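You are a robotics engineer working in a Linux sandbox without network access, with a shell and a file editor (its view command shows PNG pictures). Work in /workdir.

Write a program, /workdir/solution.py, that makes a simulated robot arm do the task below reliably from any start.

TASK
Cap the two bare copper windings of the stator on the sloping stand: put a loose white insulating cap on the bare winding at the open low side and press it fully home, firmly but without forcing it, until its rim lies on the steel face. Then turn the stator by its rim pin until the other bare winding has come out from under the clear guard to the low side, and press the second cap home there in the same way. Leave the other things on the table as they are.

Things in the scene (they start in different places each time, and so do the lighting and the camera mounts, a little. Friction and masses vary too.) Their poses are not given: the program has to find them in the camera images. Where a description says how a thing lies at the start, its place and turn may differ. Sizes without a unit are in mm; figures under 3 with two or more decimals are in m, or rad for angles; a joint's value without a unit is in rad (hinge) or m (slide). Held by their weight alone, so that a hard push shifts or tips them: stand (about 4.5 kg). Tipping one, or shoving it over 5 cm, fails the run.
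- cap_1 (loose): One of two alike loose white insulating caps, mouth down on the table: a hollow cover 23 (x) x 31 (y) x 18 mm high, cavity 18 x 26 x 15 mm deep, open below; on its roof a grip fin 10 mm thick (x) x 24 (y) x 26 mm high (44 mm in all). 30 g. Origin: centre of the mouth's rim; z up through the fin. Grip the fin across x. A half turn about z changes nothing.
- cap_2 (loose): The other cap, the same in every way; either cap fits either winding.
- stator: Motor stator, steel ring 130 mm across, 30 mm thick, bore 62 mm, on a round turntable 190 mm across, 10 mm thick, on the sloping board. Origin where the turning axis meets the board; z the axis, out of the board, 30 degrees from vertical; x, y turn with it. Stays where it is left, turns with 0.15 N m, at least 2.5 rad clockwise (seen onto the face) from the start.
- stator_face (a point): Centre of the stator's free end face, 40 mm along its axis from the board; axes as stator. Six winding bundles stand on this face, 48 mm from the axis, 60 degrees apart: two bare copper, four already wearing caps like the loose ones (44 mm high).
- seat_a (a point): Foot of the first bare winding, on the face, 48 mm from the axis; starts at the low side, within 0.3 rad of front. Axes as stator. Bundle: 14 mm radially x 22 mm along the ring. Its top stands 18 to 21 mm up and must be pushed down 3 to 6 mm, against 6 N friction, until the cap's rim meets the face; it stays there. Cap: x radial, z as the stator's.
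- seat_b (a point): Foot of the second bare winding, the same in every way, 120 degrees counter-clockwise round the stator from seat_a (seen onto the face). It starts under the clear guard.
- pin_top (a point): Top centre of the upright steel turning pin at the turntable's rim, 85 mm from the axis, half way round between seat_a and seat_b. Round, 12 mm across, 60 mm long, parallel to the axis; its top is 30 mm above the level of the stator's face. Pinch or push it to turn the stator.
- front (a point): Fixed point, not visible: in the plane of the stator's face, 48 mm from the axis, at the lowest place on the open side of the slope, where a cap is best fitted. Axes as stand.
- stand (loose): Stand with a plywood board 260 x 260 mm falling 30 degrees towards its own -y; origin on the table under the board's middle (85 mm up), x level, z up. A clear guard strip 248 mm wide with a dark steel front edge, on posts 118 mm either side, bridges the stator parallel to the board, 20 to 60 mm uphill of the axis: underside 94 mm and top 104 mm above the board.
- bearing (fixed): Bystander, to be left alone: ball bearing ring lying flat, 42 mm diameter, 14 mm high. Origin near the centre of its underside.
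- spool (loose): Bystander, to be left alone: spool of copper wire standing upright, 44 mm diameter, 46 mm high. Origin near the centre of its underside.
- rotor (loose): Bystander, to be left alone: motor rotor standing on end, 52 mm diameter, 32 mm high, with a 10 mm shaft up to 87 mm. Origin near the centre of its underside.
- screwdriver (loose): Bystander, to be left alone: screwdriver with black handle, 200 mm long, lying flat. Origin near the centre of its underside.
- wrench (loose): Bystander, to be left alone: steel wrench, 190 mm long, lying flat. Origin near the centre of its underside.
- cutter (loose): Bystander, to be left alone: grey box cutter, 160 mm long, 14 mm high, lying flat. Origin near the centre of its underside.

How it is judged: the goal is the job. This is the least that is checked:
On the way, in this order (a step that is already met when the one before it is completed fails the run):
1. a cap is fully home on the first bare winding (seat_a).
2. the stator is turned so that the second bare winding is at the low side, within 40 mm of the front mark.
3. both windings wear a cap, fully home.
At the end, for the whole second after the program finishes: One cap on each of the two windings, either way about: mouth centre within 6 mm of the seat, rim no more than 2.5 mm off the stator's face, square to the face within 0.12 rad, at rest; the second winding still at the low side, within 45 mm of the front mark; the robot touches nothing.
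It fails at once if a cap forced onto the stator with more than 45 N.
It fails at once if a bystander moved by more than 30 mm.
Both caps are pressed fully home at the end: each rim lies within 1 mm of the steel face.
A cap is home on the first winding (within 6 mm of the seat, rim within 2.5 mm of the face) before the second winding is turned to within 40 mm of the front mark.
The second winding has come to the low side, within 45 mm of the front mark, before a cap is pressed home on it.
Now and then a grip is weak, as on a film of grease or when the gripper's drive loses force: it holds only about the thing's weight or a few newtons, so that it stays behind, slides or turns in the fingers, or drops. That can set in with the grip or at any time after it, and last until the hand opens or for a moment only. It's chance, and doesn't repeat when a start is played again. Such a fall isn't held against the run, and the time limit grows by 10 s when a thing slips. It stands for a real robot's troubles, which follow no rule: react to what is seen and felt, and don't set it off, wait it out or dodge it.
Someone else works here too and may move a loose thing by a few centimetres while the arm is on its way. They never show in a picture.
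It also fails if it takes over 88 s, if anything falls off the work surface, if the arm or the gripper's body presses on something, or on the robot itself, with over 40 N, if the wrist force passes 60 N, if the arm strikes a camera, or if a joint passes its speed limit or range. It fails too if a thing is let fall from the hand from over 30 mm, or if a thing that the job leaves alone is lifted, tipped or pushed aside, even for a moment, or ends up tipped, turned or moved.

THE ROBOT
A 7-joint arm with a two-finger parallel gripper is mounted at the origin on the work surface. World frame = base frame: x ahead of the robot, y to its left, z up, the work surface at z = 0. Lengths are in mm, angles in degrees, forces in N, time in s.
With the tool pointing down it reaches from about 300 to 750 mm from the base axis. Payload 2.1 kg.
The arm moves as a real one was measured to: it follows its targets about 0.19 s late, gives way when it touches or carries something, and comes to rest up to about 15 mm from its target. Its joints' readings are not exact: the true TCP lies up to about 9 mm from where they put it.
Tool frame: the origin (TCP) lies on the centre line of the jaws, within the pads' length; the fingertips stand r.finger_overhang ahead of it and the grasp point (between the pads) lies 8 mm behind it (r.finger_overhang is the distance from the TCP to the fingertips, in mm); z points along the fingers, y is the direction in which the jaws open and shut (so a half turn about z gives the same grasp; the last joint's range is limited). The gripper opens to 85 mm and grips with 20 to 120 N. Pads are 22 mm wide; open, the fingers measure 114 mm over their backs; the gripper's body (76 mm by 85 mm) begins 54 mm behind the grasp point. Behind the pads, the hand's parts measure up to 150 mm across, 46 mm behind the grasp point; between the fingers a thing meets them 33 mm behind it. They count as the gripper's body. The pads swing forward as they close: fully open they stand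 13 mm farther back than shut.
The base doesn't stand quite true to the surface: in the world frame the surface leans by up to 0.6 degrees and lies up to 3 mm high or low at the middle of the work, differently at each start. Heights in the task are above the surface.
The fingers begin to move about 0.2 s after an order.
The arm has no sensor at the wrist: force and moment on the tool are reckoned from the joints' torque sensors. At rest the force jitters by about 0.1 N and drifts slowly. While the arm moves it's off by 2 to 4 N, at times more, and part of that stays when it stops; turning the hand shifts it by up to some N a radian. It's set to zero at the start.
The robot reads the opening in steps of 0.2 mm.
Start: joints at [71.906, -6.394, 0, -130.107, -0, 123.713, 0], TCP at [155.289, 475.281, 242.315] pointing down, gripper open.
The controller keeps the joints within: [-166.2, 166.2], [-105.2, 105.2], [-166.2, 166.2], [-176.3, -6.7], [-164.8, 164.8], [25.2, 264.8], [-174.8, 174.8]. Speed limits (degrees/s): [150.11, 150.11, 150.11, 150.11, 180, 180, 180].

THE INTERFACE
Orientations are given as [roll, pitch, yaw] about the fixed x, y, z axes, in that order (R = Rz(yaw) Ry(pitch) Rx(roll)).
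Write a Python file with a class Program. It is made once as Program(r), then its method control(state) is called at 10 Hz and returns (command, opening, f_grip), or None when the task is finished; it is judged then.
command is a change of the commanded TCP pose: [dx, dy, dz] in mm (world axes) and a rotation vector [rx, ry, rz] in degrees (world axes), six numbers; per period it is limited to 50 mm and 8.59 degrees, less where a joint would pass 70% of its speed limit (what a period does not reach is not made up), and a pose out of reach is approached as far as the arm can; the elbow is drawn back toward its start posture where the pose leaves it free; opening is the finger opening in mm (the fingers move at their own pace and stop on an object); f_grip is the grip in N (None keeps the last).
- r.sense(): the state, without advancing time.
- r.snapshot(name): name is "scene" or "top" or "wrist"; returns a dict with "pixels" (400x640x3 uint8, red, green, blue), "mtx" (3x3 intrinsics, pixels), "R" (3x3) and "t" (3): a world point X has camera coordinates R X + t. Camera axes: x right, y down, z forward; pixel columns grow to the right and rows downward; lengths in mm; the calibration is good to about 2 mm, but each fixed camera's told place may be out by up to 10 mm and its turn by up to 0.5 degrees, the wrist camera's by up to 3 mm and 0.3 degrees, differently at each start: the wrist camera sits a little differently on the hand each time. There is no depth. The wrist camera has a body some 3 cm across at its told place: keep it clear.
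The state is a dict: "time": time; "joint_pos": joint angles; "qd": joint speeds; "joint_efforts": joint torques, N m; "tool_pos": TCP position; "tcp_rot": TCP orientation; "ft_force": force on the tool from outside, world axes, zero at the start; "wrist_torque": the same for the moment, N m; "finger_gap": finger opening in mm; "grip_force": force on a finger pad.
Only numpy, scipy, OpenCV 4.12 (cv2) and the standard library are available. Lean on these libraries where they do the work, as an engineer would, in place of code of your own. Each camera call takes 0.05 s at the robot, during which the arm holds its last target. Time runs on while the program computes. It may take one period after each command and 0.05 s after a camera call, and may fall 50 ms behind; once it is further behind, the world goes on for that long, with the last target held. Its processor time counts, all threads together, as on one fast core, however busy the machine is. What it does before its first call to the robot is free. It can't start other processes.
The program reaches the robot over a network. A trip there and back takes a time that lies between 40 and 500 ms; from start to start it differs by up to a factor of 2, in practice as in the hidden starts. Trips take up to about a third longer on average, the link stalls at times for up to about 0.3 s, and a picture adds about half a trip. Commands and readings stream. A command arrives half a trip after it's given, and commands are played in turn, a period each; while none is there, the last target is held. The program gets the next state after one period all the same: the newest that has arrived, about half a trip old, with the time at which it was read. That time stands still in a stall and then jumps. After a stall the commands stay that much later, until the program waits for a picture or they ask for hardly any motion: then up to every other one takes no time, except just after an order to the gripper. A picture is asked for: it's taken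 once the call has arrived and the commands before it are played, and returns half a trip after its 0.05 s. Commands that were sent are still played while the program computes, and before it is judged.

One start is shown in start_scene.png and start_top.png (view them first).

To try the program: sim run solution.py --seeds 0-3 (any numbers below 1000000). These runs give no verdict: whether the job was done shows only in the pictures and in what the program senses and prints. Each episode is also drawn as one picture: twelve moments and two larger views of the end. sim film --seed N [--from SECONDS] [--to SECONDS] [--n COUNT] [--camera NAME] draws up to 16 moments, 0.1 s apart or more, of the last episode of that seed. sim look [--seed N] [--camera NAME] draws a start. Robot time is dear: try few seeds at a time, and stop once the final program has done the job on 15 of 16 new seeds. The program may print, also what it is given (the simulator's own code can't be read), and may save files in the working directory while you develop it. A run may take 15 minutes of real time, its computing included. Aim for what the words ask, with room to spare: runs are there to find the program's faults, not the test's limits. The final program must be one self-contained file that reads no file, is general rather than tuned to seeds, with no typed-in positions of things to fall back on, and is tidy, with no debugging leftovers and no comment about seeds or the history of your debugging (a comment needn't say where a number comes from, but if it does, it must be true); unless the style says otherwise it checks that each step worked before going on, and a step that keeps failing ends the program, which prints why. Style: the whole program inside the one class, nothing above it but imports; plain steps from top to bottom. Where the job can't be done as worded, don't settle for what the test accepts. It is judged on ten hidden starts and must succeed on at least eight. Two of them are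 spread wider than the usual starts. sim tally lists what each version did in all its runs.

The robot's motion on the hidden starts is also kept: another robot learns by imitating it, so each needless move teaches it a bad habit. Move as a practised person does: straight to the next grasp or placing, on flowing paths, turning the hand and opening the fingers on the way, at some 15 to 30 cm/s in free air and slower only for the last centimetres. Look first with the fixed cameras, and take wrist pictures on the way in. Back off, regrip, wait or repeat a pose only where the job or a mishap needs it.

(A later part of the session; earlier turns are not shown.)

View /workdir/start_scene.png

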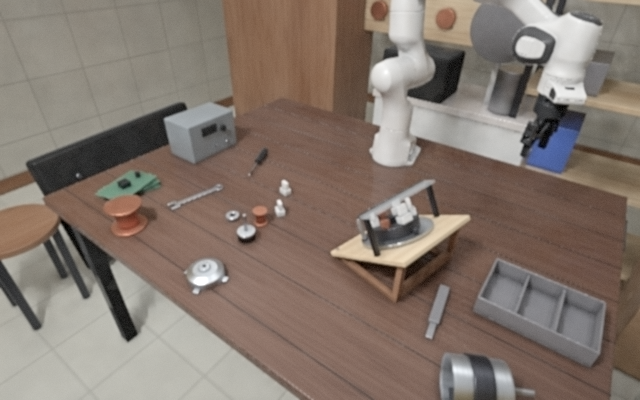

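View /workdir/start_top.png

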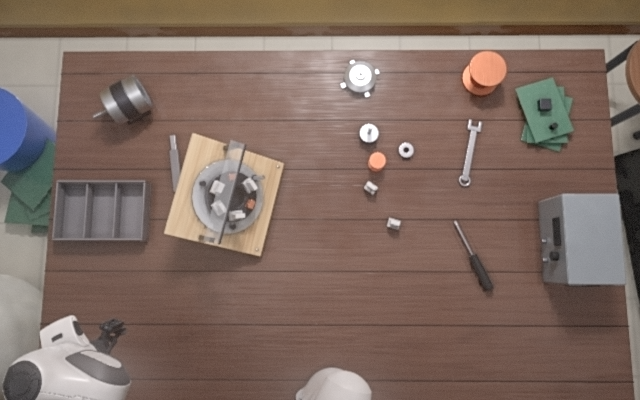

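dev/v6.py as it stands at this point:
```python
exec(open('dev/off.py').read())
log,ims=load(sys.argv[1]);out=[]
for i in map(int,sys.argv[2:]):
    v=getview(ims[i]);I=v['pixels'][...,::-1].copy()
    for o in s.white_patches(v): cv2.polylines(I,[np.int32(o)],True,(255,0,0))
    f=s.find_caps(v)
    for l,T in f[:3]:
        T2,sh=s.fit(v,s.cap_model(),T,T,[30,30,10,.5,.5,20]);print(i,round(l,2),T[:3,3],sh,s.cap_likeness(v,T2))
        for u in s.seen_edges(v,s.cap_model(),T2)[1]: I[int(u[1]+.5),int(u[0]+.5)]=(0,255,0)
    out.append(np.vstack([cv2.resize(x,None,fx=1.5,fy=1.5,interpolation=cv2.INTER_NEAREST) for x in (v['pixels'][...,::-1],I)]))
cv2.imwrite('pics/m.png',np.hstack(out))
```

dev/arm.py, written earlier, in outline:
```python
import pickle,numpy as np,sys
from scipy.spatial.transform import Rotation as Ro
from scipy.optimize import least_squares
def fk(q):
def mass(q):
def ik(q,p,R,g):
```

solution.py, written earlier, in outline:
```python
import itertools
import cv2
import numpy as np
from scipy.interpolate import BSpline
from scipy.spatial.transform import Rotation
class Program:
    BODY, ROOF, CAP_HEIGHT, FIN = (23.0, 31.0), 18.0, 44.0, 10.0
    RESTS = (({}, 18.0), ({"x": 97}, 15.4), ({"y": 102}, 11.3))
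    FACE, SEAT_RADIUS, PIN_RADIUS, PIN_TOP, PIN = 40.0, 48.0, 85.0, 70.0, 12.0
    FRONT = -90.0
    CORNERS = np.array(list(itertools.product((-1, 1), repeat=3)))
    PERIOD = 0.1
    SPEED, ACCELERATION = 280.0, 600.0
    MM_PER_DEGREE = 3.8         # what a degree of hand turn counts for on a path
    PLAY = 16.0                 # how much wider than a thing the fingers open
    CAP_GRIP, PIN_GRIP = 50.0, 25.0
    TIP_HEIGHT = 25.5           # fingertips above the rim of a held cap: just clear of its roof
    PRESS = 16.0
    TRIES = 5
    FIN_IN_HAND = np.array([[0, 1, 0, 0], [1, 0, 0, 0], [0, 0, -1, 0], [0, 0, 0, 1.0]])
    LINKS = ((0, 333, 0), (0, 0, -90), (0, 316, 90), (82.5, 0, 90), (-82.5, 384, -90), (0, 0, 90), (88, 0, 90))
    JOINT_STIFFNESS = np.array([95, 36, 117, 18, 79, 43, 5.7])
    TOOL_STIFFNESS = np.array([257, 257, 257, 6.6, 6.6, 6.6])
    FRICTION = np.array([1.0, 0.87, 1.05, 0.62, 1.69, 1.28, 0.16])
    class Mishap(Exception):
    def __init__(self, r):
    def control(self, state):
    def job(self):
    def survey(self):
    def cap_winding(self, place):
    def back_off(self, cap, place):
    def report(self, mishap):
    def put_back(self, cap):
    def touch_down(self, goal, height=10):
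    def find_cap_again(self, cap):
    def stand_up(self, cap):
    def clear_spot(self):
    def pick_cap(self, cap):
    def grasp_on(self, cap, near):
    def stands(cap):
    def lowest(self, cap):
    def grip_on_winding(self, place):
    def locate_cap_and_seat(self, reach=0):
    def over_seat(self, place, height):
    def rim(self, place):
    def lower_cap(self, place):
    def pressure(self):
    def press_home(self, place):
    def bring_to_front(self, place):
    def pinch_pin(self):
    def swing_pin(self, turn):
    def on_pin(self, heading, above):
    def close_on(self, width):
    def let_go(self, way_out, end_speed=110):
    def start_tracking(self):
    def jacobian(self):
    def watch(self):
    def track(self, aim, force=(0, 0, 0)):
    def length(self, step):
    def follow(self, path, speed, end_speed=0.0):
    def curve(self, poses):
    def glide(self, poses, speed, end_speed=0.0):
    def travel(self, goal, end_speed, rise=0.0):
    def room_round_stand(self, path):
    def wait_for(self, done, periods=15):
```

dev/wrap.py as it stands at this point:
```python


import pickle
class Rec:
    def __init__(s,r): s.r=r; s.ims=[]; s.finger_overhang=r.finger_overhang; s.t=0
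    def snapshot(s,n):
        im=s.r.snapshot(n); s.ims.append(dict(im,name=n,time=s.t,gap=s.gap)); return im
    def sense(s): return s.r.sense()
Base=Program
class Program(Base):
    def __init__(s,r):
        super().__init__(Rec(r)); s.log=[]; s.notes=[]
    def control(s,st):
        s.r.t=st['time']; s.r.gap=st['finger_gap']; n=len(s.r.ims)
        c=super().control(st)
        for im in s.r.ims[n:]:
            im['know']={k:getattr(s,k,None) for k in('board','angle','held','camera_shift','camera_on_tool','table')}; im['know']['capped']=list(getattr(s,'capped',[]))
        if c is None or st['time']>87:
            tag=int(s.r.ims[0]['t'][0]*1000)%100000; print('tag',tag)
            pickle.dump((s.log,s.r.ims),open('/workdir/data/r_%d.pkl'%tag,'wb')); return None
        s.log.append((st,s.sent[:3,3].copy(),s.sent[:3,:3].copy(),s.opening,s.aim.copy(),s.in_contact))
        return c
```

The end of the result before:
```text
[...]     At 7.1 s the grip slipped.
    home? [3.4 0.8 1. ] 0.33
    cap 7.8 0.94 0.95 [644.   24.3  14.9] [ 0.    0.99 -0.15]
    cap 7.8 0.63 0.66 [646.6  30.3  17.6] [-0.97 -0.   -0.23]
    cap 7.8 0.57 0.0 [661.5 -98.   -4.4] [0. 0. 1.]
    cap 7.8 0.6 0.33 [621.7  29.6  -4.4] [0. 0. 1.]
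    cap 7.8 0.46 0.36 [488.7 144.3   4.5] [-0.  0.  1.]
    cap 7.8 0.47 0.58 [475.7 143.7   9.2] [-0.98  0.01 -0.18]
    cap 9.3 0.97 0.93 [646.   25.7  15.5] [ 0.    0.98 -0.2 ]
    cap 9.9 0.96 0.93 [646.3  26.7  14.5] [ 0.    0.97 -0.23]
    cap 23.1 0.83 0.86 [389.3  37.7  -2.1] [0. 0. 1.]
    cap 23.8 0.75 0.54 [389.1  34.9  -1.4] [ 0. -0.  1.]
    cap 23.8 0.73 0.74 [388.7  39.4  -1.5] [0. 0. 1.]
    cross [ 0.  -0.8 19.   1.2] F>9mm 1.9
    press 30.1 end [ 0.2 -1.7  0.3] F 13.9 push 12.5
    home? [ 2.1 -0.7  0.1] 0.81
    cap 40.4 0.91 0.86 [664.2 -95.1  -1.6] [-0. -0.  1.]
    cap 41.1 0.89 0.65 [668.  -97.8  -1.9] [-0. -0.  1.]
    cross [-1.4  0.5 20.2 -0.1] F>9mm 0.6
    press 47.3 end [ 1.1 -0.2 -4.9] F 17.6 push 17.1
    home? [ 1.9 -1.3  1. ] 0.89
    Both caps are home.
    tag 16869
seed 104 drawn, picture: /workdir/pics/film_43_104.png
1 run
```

```bash
cd /workdir; cp data/r_16869.pkl keep/r_16869c.pkl; python3 - <<'E'
import pickle,numpy as np
np.set_printoptions(precision=0,suppress=True,linewidth=200)
for tag,a,b,k in ((84262,10.5,14.5,2),(84262,23.5,34,3)):
  log,ims=pickle.load(open('data/r_%d.pkl'%tag,'rb'))
  for st,cp,cR,o,aim,ic in log[::k]:
    if a<st['time']<b: print('%.1f'%st['time'],st['tool_pos'],st['tool_pos']-aim[:3,3],st['joint_pos'],st['qd'],st['ft_force'],int(st['finger_gap']))
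  print()
E
python3 - <<'E'
exec(open('/workdir/dev/off.py').read())
log,ims=load('16869c');print([(i,round(m['time'],1)) for i,m in enumerate(ims)])
E
sim film --seed 100 --from 24 --to 33 --n 12
```

```text
10.7 [574. -30.  14.] [  2.   0. -19.] [  -4.   28.    1. -122.   -0.  150.  -56.] [ 0. -0. -0.  0.  0.  0.  0.] [-1.  0.  1.] 21
10.9 [576. -30.  16.] [  4.   0. -58.] [  -4.   28.    1. -122.   -0.  150.  -56.] [-0. -4.  0.  0.  0. -0. -0.] [-2.  1. -1.] 21
11.1 [577. -30.  36.] [ 15.   2. -84.] [  -4.   25.    1. -122.   -0.  147.  -56.] [ -0. -21.  -0.  -0.   0. -22.  -8.] [-1.  1. -2.] 21
11.3 [577. -31.  82.] [ 64.  14. -55.] [  -4.   20.    1. -122.   -0.  142.  -60.] [  0. -32.  -0.   0.   0. -31. -28.] [-0.  1. -0.] 21
11.5 [563. -35. 128.] [103.  22. -18.] [  -4.   13.    1. -124.   -0.  138.  -66.] [ -6. -39.  -0. -33.  -0.  -2. -30.] [2. 1. 1.] 21
11.7 [514. -51. 142.] [107.  19.  -8.] [  -6.    5.    0. -133.   -0.  138.  -72.] [-10. -41.  -3. -48.  -0.   0. -28.] [ 0.  1. -0.] 21
11.9 [456. -68. 146.] [93. 12. -2.] [  -8.   -3.   -1. -143.   -0.  138.  -77.] [ -7. -43.  -8. -47.  -0.   1. -25.] [ 1.  0. -0.] 21
12.1 [402. -78. 149.] [69.  9. 13.] [  -9.  -12.   -2. -151.   -0.  138.  -82.] [ -7. -41.  -6. -42.  -2.   1. -22.] [ 1. -0.  0.] 21
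12.3 [358. -86. 147.] [29.  2. 37.] [ -10.  -19.   -3. -159.   -2.  139.  -85.] [ -7. -28.  -5. -34.  -7.   8. -15.] [-1.  0.  1.] 21
12.5 [332. -89. 132.] [ 4. -1. 59.] [ -11.  -22.   -4. -165.   -3.  142.  -87.] [ -1.   2.  -3. -20.   0.  26.  -6.] [-0. -1.  0.] 21
12.7 [327. -87. 107.] [-2.  1. 61.] [ -11.  -19.   -4. -167.   -3.  149.  -88.] [ 0. 30.  0. -8.  0. 41. -1.] [0. 1. 2.] 21
12.9 [326. -86.  71.] [-2.  2. 42.] [ -11.  -11.   -4. -168.   -2.  157.  -88.] [ 3. 39. -1. -0.  6. 36. -4.] [-1.  1.  0.] 21
13.1 [323. -85.  41.] [-5.  3. 17.] [ -11.   -5.   -5. -168.   -1.  163.  -89.] [ 1. 27.  0.  3.  4. 21. -3.] [-1. -0.  1.] 21
13.3 [325. -87.  27.] [-4.  1.  7.] [ -11.   -1.   -5. -167.   -0.  166.  -90.] [ 0. 14. -0.  6.  0.  6.  0.] [-1.  1. -0.] 21
13.5 [330. -89.  23.] [ 1. -1.  8.] [ -11.    1.   -5. -166.   -0.  166.  -90.] [-0.  5. -0.  3. -0.  4. -0.] [-0.  1.  1.] 21
13.7 [331. -89.  20.] [ 3. -1. 10.] [ -10.    2.   -5. -166.   -0.  167.  -90.] [ 1.  5. -0. -0.  3.  6. -2.] [-0.  1.  1.] 21
13.9 [331. -89.  15.] [-0. -0. -6.] [ -10.    3.   -4. -166.    0.  169.  -90.] [-0.  1. -0. -0.  5.  3. -4.] [-6.  1. 24.] 21
14.1 [332. -89.  15.] [  1.  -0. -35.] [ -10.    3.   -4. -166.    1.  169.  -91.] [ 0. -1. -0.  0.  0. -0.  0.] [-2.  0.  8.] 21
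14.3 [332. -89.  20.] [-26.  -6. -59.] [ -10.    2.   -4. -166.    0.  168.  -90.] [ -0. -13.  -1.   0.  -6. -15.   8.] [-1. -0. -1.] 21
14.5 [334. -87.  40.] [-75. -17. -61.] [ -10.   -3.   -5. -166.   -1.  162.  -86.] [  0. -31.   0.   5.  -4. -37.  36.] [-1.  1. -2.] 21

23.8 [327. -86. 107.] [-1.  2. 60.] [ -11.  -19.   -4. -167.   -2.  149.  -88.] [ 0. 31. -0. -8.  0. 41. -1.] [0. 0. 1.] 21
24.1 [325. -85.  55.] [-3.  3. 30.] [ -11.   -8.   -4. -168.   -1.  160.  -89.] [ 3. 34. -1.  0.  6. 30. -5.] [1. 1. 0.] 21
24.4 [325. -86.  27.] [-3.  2.  7.] [ -11.   -1.   -4. -167.   -0.  166.  -90.] [ 0. 13. -0.  6.  0.  6.  0.] [-1.  0.  0.] 21
24.7 [331. -89.  23.] [ 3. -1. 10.] [ -11.    1.   -4. -166.   -0.  166.  -90.] [-0.  3.  0.  1.  0.  4.  0.] [1. 1. 0.] 21
25.0 [331. -89.  17.] [ 3. -1. 12.] [ -11.    2.   -4. -166.    0.  168.  -90.] [ 1.  6. -0.  0.  4.  7. -3.] [0. 1. 1.] 21
25.3 [332. -89.  14.] [ 3. -1. -0.] [ -11.    3.   -4. -166.    1.  169.  -91.] [ 0. -0.  0. -1.  4.  2. -3.] [-4.  1. 12.] 21
25.6 [332. -89.  14.] [ 4. -1.  0.] [ -11.    3.   -4. -166.    2.  170.  -91.] [ 0.  0. -0.  0. -0.  0.  0.] [-1.  1.  5.] 21
25.9 [330. -88.  14.] [ 2.  0. -1.] [ -11.    3.   -4. -166.    1.  169.  -91.] [ 0.  0. -0.  0. -2. -2.  2.] [0. 0. 0.] 38
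26.2 [328. -86.  13.] [-1.  2. -2.] [ -10.    3.   -7. -166.  -16.  169.  -76.] [   9.   -0.  -14.    1. -113.   -7.  105.] [-0. -0.  1.] 38
26.5 [317. -83.  14.] [-11.   5.  -1.] [  -4.    3.   -7. -163.  -44.  157.  -44.] [ 25.   5.   8.  19. -55. -57.  81.] [1. 0. 0.] 38
26.8 [322. -88.  18.] [-7.  0.  3.] [   4.    8.   -4. -156.  -53.  140.  -27.] [ 25.  24.  11.  22. -11. -51.  42.] [0. 1. 2.] 38
27.1 [325. -85.  15.] [-4.  3. -0.] [  10.   15.   -2. -150.  -54.  128.  -18.] [ 16.  20.   1.  15.  -1. -26.  17.] [0. 1. 2.] 38
27.4 [327. -84.  12.] [-1.  4. -4.] [  13.   19.   -2. -148.  -54.  124.  -15.] [ 4.  2. -1.  1. -2. -3.  4.] [-1.  1.  3.] 38
27.7 [329. -89.  12.] [ 1. -1. -3.] [  13.   19.   -3. -147.  -55.  124.  -15.] [ 0. -1. -4. -0. -1.  3.  0.] [0. 2. 3.] 38
28.0 [332. -91.  14.] [ 4. -3. -1.] [  13.   18.   -4. -148.  -55.  125.  -16.] [ 0. -3. -1. -1.  0.  2. -2.] [0. 2. 2.] 38
28.2 [333. -90.  16.] [ 4. -2.  1.] [  13.   18.   -4. -148.  -55.  126.  -16.] [ 2. -2. -1. -2.  1.  1. -1.] [-0.  0.  3.] 38
28.6 [331. -88.  16.] [ 2. -0.  1.] [  14.   17.   -4. -148.  -55.  126.  -16.] [ 2. -0. -2. -1.  1.  1. -1.] [1. 1. 2.] 38
28.9 [329. -88.  16.] [ 1. -0. -9.] [  15.   17.   -5. -149.  -55.  126.  -17.] [ 2.  0. -1. -0.  1.  0. -1.] [1. 0. 2.] 21
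29.2 [330. -88.  17.] [  1.   0. -23.] [  15.   17.   -6. -149.  -54.  127.  -18.] [ -0. -10.  -7.  -6.   5.  13. -13.] [ 0.  1. -0.] 21
29.4 [335. -86.  26.] [  7.   2. -24.] [  12.    9.   -9. -154.  -51.  137.  -28.] [-27. -40. -19. -27.  20.  59. -63.] [0. 3. 0.] 21
29.8 [330. -95.  45.] [  2.  -7. -11.] [   4.   -3.  -18. -162.  -31.  154.  -59.] [  -1.  -28.  -35.  -23.  103.   32. -125.] [ 1. -0.  1.] 21
30.1 [324. -97.  55.] [-4. -9. -5.] [  10.   -7.  -31. -166.    3.  157.  -97.] [  39.   -6.  -56.   -0.  115.   -1. -124.] [-0.  1.  0.] 21
30.4 [314. -88.  56.] [-15.   0.  -5.] [  19.   -7.  -47. -163.   33.  148. -131.] [  9.  10. -37.  17.  75. -57. -92.] [ 0. -0.  0.] 21
30.7 [321. -82.  66.] [-7.  6. 28.] [  17.    1.  -51. -156.   49.  129. -150.] [-22.  36.   5.  23.  31. -52. -42.] [-0.  1. -1.] 21
31.0 [327. -90.  54.] [-2. -2. 29.] [   8.   11.  -45. -151.   56.  120. -160.] [-30.  31.  29.  12.  25. -14. -29.] [-1. -0.  1.] 21
31.3 [324. -89.  24.] [-4. -1.  6.] [  -0.   18.  -37. -148.   61.  117. -166.] [-25.  15.  23.   7.   5.  -5. -10.] [-0.  1. -1.] 21
31.6 [326. -89.  18.] [-2. -1.  8.] [  -8.   20.  -31. -147.   62.  116. -168.] [-23.   1.  19.   2.   2.  -1.  -5.] [-1.  0.  2.] 21
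31.9 [330. -88.  18.] [ 1. -0. -0.] [ -14.   20.  -26. -147.   62.  116. -169.] [-18.   0.  15.   1.  -0.  -0.  -1.] [-2. -0.  5.] 21
32.2 [331. -89.  17.] [ 3. -1. -6.] [ -18.   20.  -22. -147.   62.  117. -169.] [-11.  -0.  13.   0.  -3.   9.   2.] [ 0. -0. -0.] 32
32.5 [330. -88.  13.] [  2.   0. -46.] [ -21.   20.  -18. -147.   60.  119. -168.] [-10.  -4.  10.  -0.  -8.   3.   6.] [-0.  0. -2.] 38
32.8 [332. -91.  35.] [  5.   4. -48.] [ -24.   15.  -16. -148.   56.  119. -163.] [ -9. -25.   6.  -6. -16.  -3.  19.] [-0.  1. -1.] 38
33.1 [332. -96.  69.] [  4.  -4. -50.] [ -26.    8.  -15. -150.   51.  119. -157.] [ -3. -29.   8. -12. -23.  20.  30.] [-0.  1. -2.] 28
33.4 [331. -98.  96.] [  1. -13. -49.] [ -25.   -5.   -8. -156.   40.  130. -139.] [  6. -55.  35. -23. -56.  34.  88.] [ 0. -0. -1.] 26
33.7 [336. -79. 141.] [ 6.  3. 10.] [ -25.  -20.    4. -161.   23.  135. -113.] [ -0. -38.  40. -14. -49.   9.  77.] [1. 1. 0.] 26

[(0, 0.0), (1, 0.0), (2, 2.9), (3, 3.6), (4, 6.6), (5, 7.1), (6, 7.8), (7, 7.8), (8, 9.3), (9, 9.9), (10, 23.1), (11, 23.8), (12, 27.2), (13, 27.7), (14, 31.2), (15, 33.6), (16, 38.9), (17, 40.4), (18, 41.1), (19, 44.3), (20, 44.8), (21, 48.4)]
picture: /workdir/pics/part_0_100.png
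```

```bash
cd /workdir; python3 dev/v6.py 16869c 11 18
```

View /workdir/pics/m.png

View /workdir/pics/part_0_100.png

```text
11 0.75 [388.3  33.9  -4.8] 0.5384615384615384 0.7517207692787728
11 0.54 [672.7 -91.   -5.6] 0.0 0.5405333711550023
11 0.53 [667.5 -87.3  -5.6] 0.0 0.5326186509831762
18 0.87 [667.6 -96.9  -1.4] 0.65 0.8889239513748814
18 0.4 [ 542.3 -197.9   -0.7] 0.2753623188405797 0.43965260769194975
18 0.28 [718.7  86.6  -1.6] 0.1951219512195122 0.29833348106444657
```

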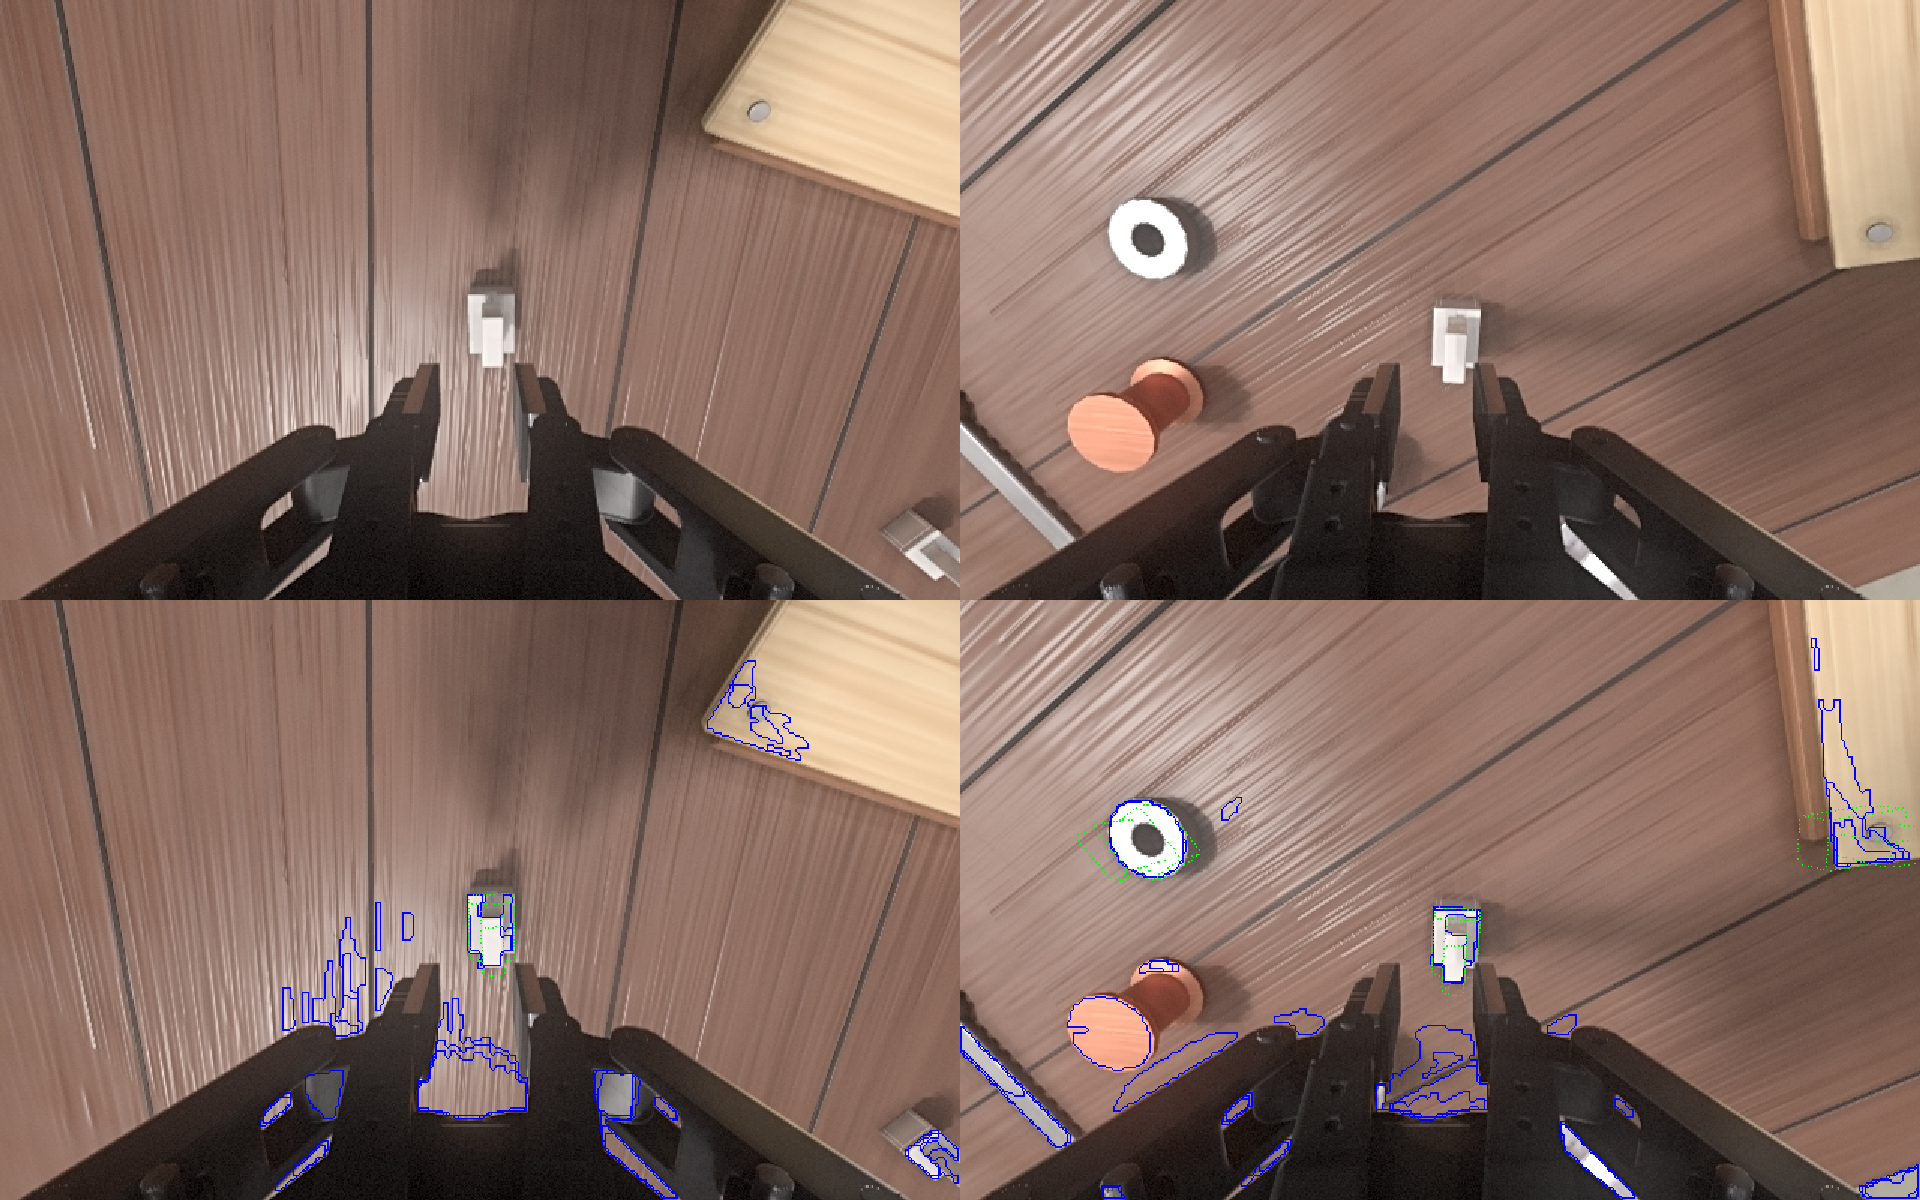

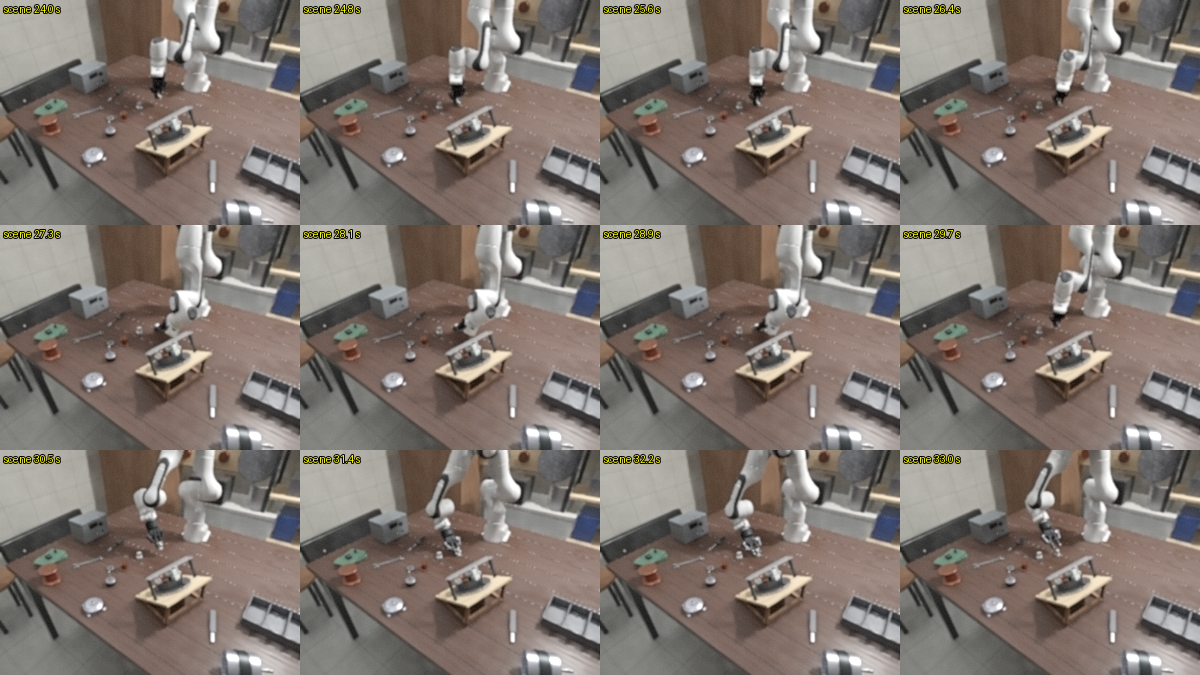

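```bash
cd /workdir; cat > dev/ikc.py <<'E'
import sys;sys.path.insert(0,'dev');sys.path.insert(0,'.')
from arm import *
import solution
s=solution.Program(None)
def go(q,T1,n=25):
    p,R,_=fk(q);T0=np.eye(4);T0[:3,:3]=R;T0[:3,3]=p;tw=s.twist(T0,T1);Q=[]
    for u in np.linspace(0,1,n): T=s.moved(T0,u*tw);q=ik(q,T[:3,3],T[:3,:3],.065);Q.append(q)
    return np.array(Q)
for r in (360,400,480,560):
  for ac in (90,70):
    for fs in (1,-1):
      q=go(Q0,s.pose([r,0,150],x=180))[-1];L=s.pose([r,0,20],x=180,z=ac);q=go(q,L)[-1]
      A=go(q,L@s.pose(y=-fs*48),14);B=go(A[-1],L@s.pose(y=fs*56),25);Q=np.vstack([A,B]);print(r,ac,fs,Q.min(0)[3:].round(),Q.max(0)[3:].round(),np.abs(np.diff(Q,axis=0)).max().round(1))
print('pin')
for x,y,yaw in ((450,50,30),(680,50,30),(450,320,30),(680,320,30),(450,50,-30),(680,320,-30),(700,0,0)):
  for ang in (-107,-73):
    s.board=s.pose([x,y,85],x=30,z=yaw);s.angle=ang;s.held=s.pose([0,0,36])@s.FIN_IN_HAND
    class R: finger_overhang=11
    s.r=R;q=go(go(Q0,s.pose([500,-100,150],x=180))[-1],s.over_seat(0,50),40)[-1]
    h=min(ang+240,125,ang+90+q[6]+160);A=go(q,s.on_pin(h,0),35);print(x,y,yaw,ang,round(h),q.round(),A[-1].round(),np.linalg.norm(fk(A[-1])[0]-s.on_pin(h,0)[:3,3]).round(1))
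E
python3 dev/ikc.py
```

```text
360 90 1 [-163.  -52.  115. -166.] [-141.   56.  166.  -20.] 16.5
360 90 -1 [-163.  -54.  118. -163.] [-142.   57.  166.  -16.] 16.8
360 70 1 [-163.  -35.  120. -169.] [-137.   76.  168.  -21.] 17.9
360 70 -1 [-163.  -37.  111. -165.] [-132.   77.  168.  -17.] 18.4
400 90 1 [-156.  -49.  117. -161.] [-136.   54.  164.  -25.] 12.6
400 90 -1 [-156.  -51.  119. -158.] [-136.   55.  164.  -21.] 12.8
400 70 1 [-156.  -33.  119. -165.] [-130.   74.  165.  -25.] 14.1
400 70 -1 [-156.  -34.  110. -160.] [-125.   75.  165.  -22.] 14.3
480 90 1 [-141.  -44.  119. -150.] [-123.   47.  157.  -34.] 8.5
480 90 -1 [-141.  -46.  120. -148.] [-123.   48.  157.  -31.] 8.6
480 70 1 [-143.  -30.  115. -155.] [-115.   67.  161.  -32.] 9.6
480 70 -1 [-143.  -31.  107. -150.] [-109.   68.  160.  -30.] 9.7
560 90 1 [-125.  -40.  119. -140.] [-108.   41.  150.  -42.] 6.3
560 90 -1 [-125.  -41.  119. -138.] [-108.   39.  150.  -40.] 6.3
560 70 1 [-128.  -28.  109. -143.] [-97.  56. 156. -38.] 7.1
560 70 -1 [-128.  -29.  101. -137.] [-90.  54. 155. -38.] 7.2
pin
450 50 30 -107 104 [ -11.   13.   -4. -116.   22.  106.  -39.] [ -25.   33.   15. -100.   20.  102. -153.] 0.0
450 50 30 -73 106 [ -12.   16.   -2. -112.   23.  105.  -71.] [ -20.   30.   15. -101.   22.  102. -153.] 0.0
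680 50 30 -107 125 [-10.  85.  19.   6.   6.  61. -16.] [-7195.  4786. -2495.    42. -8964.   911. -4617.] 489.7
680 50 30 -73 46 [ 189.  195. -105.  395.   54.  -94. -131.] [-3325.   279.   385.  -347. -1063.   -86. -3360.] 1129.6
450 320 30 -107 124 [  11.   12.    3. -120.   32.  118.  -19.] [  -3.   35.   19.  -98.   26.  113. -155.] 0.0
450 320 30 -73 125 [  10.   16.    5. -115.   31.  118.  -51.] [   1.   36.   20.  -94.   27.  112. -151.] 0.0
680 320 30 -107 125 [  4.  60.  10. -42.  19.  91.  -6.] [-14865.  -1334.  16076.  -4403.     80.  -1085.  -2634.] 1228.4
680 320 30 -73 125 [-10.  49.  25. -68.   7. 103. -37.] [ 26651.   3710.  32408.  -6912. -24951.   9046.  -2684.] 609.0
450 50 -30 -107 125 [  -3.  -22.  -15. -161.   39.  140.   -0.] [  -5.    5.  -17. -143.   57.  130. -163.] 0.0
450 50 -30 -73 125 [  -2.  -17.  -17. -156.   39.  139.  -36.] [  -8.    6.  -10. -138.   56.  130. -157.] 0.0
680 320 -30 -107 125 [  13.   16.    5. -120.   43.  153.   29.] [ -16.   36.   30. -106.   38.  152. -121.] 0.0
680 320 -30 -73 125 [   9.   19.    7. -116.   40.  151.   -4.] [ -12.   40.   28.  -96.   31.  148. -114.] 0.0
700 0 0 -107 125 [-21.  39.   4. -79.  27. 106. -11.] [ -152.   -66.  3063. -1837. -3778.   950. -1729.] 486.5
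700 0 0 -73 125 [-22.  45.   7. -68.  24. 103. -42.] [-2647.  2717. -2422.   904. -1549. -1899.  -439.] 928.7
```

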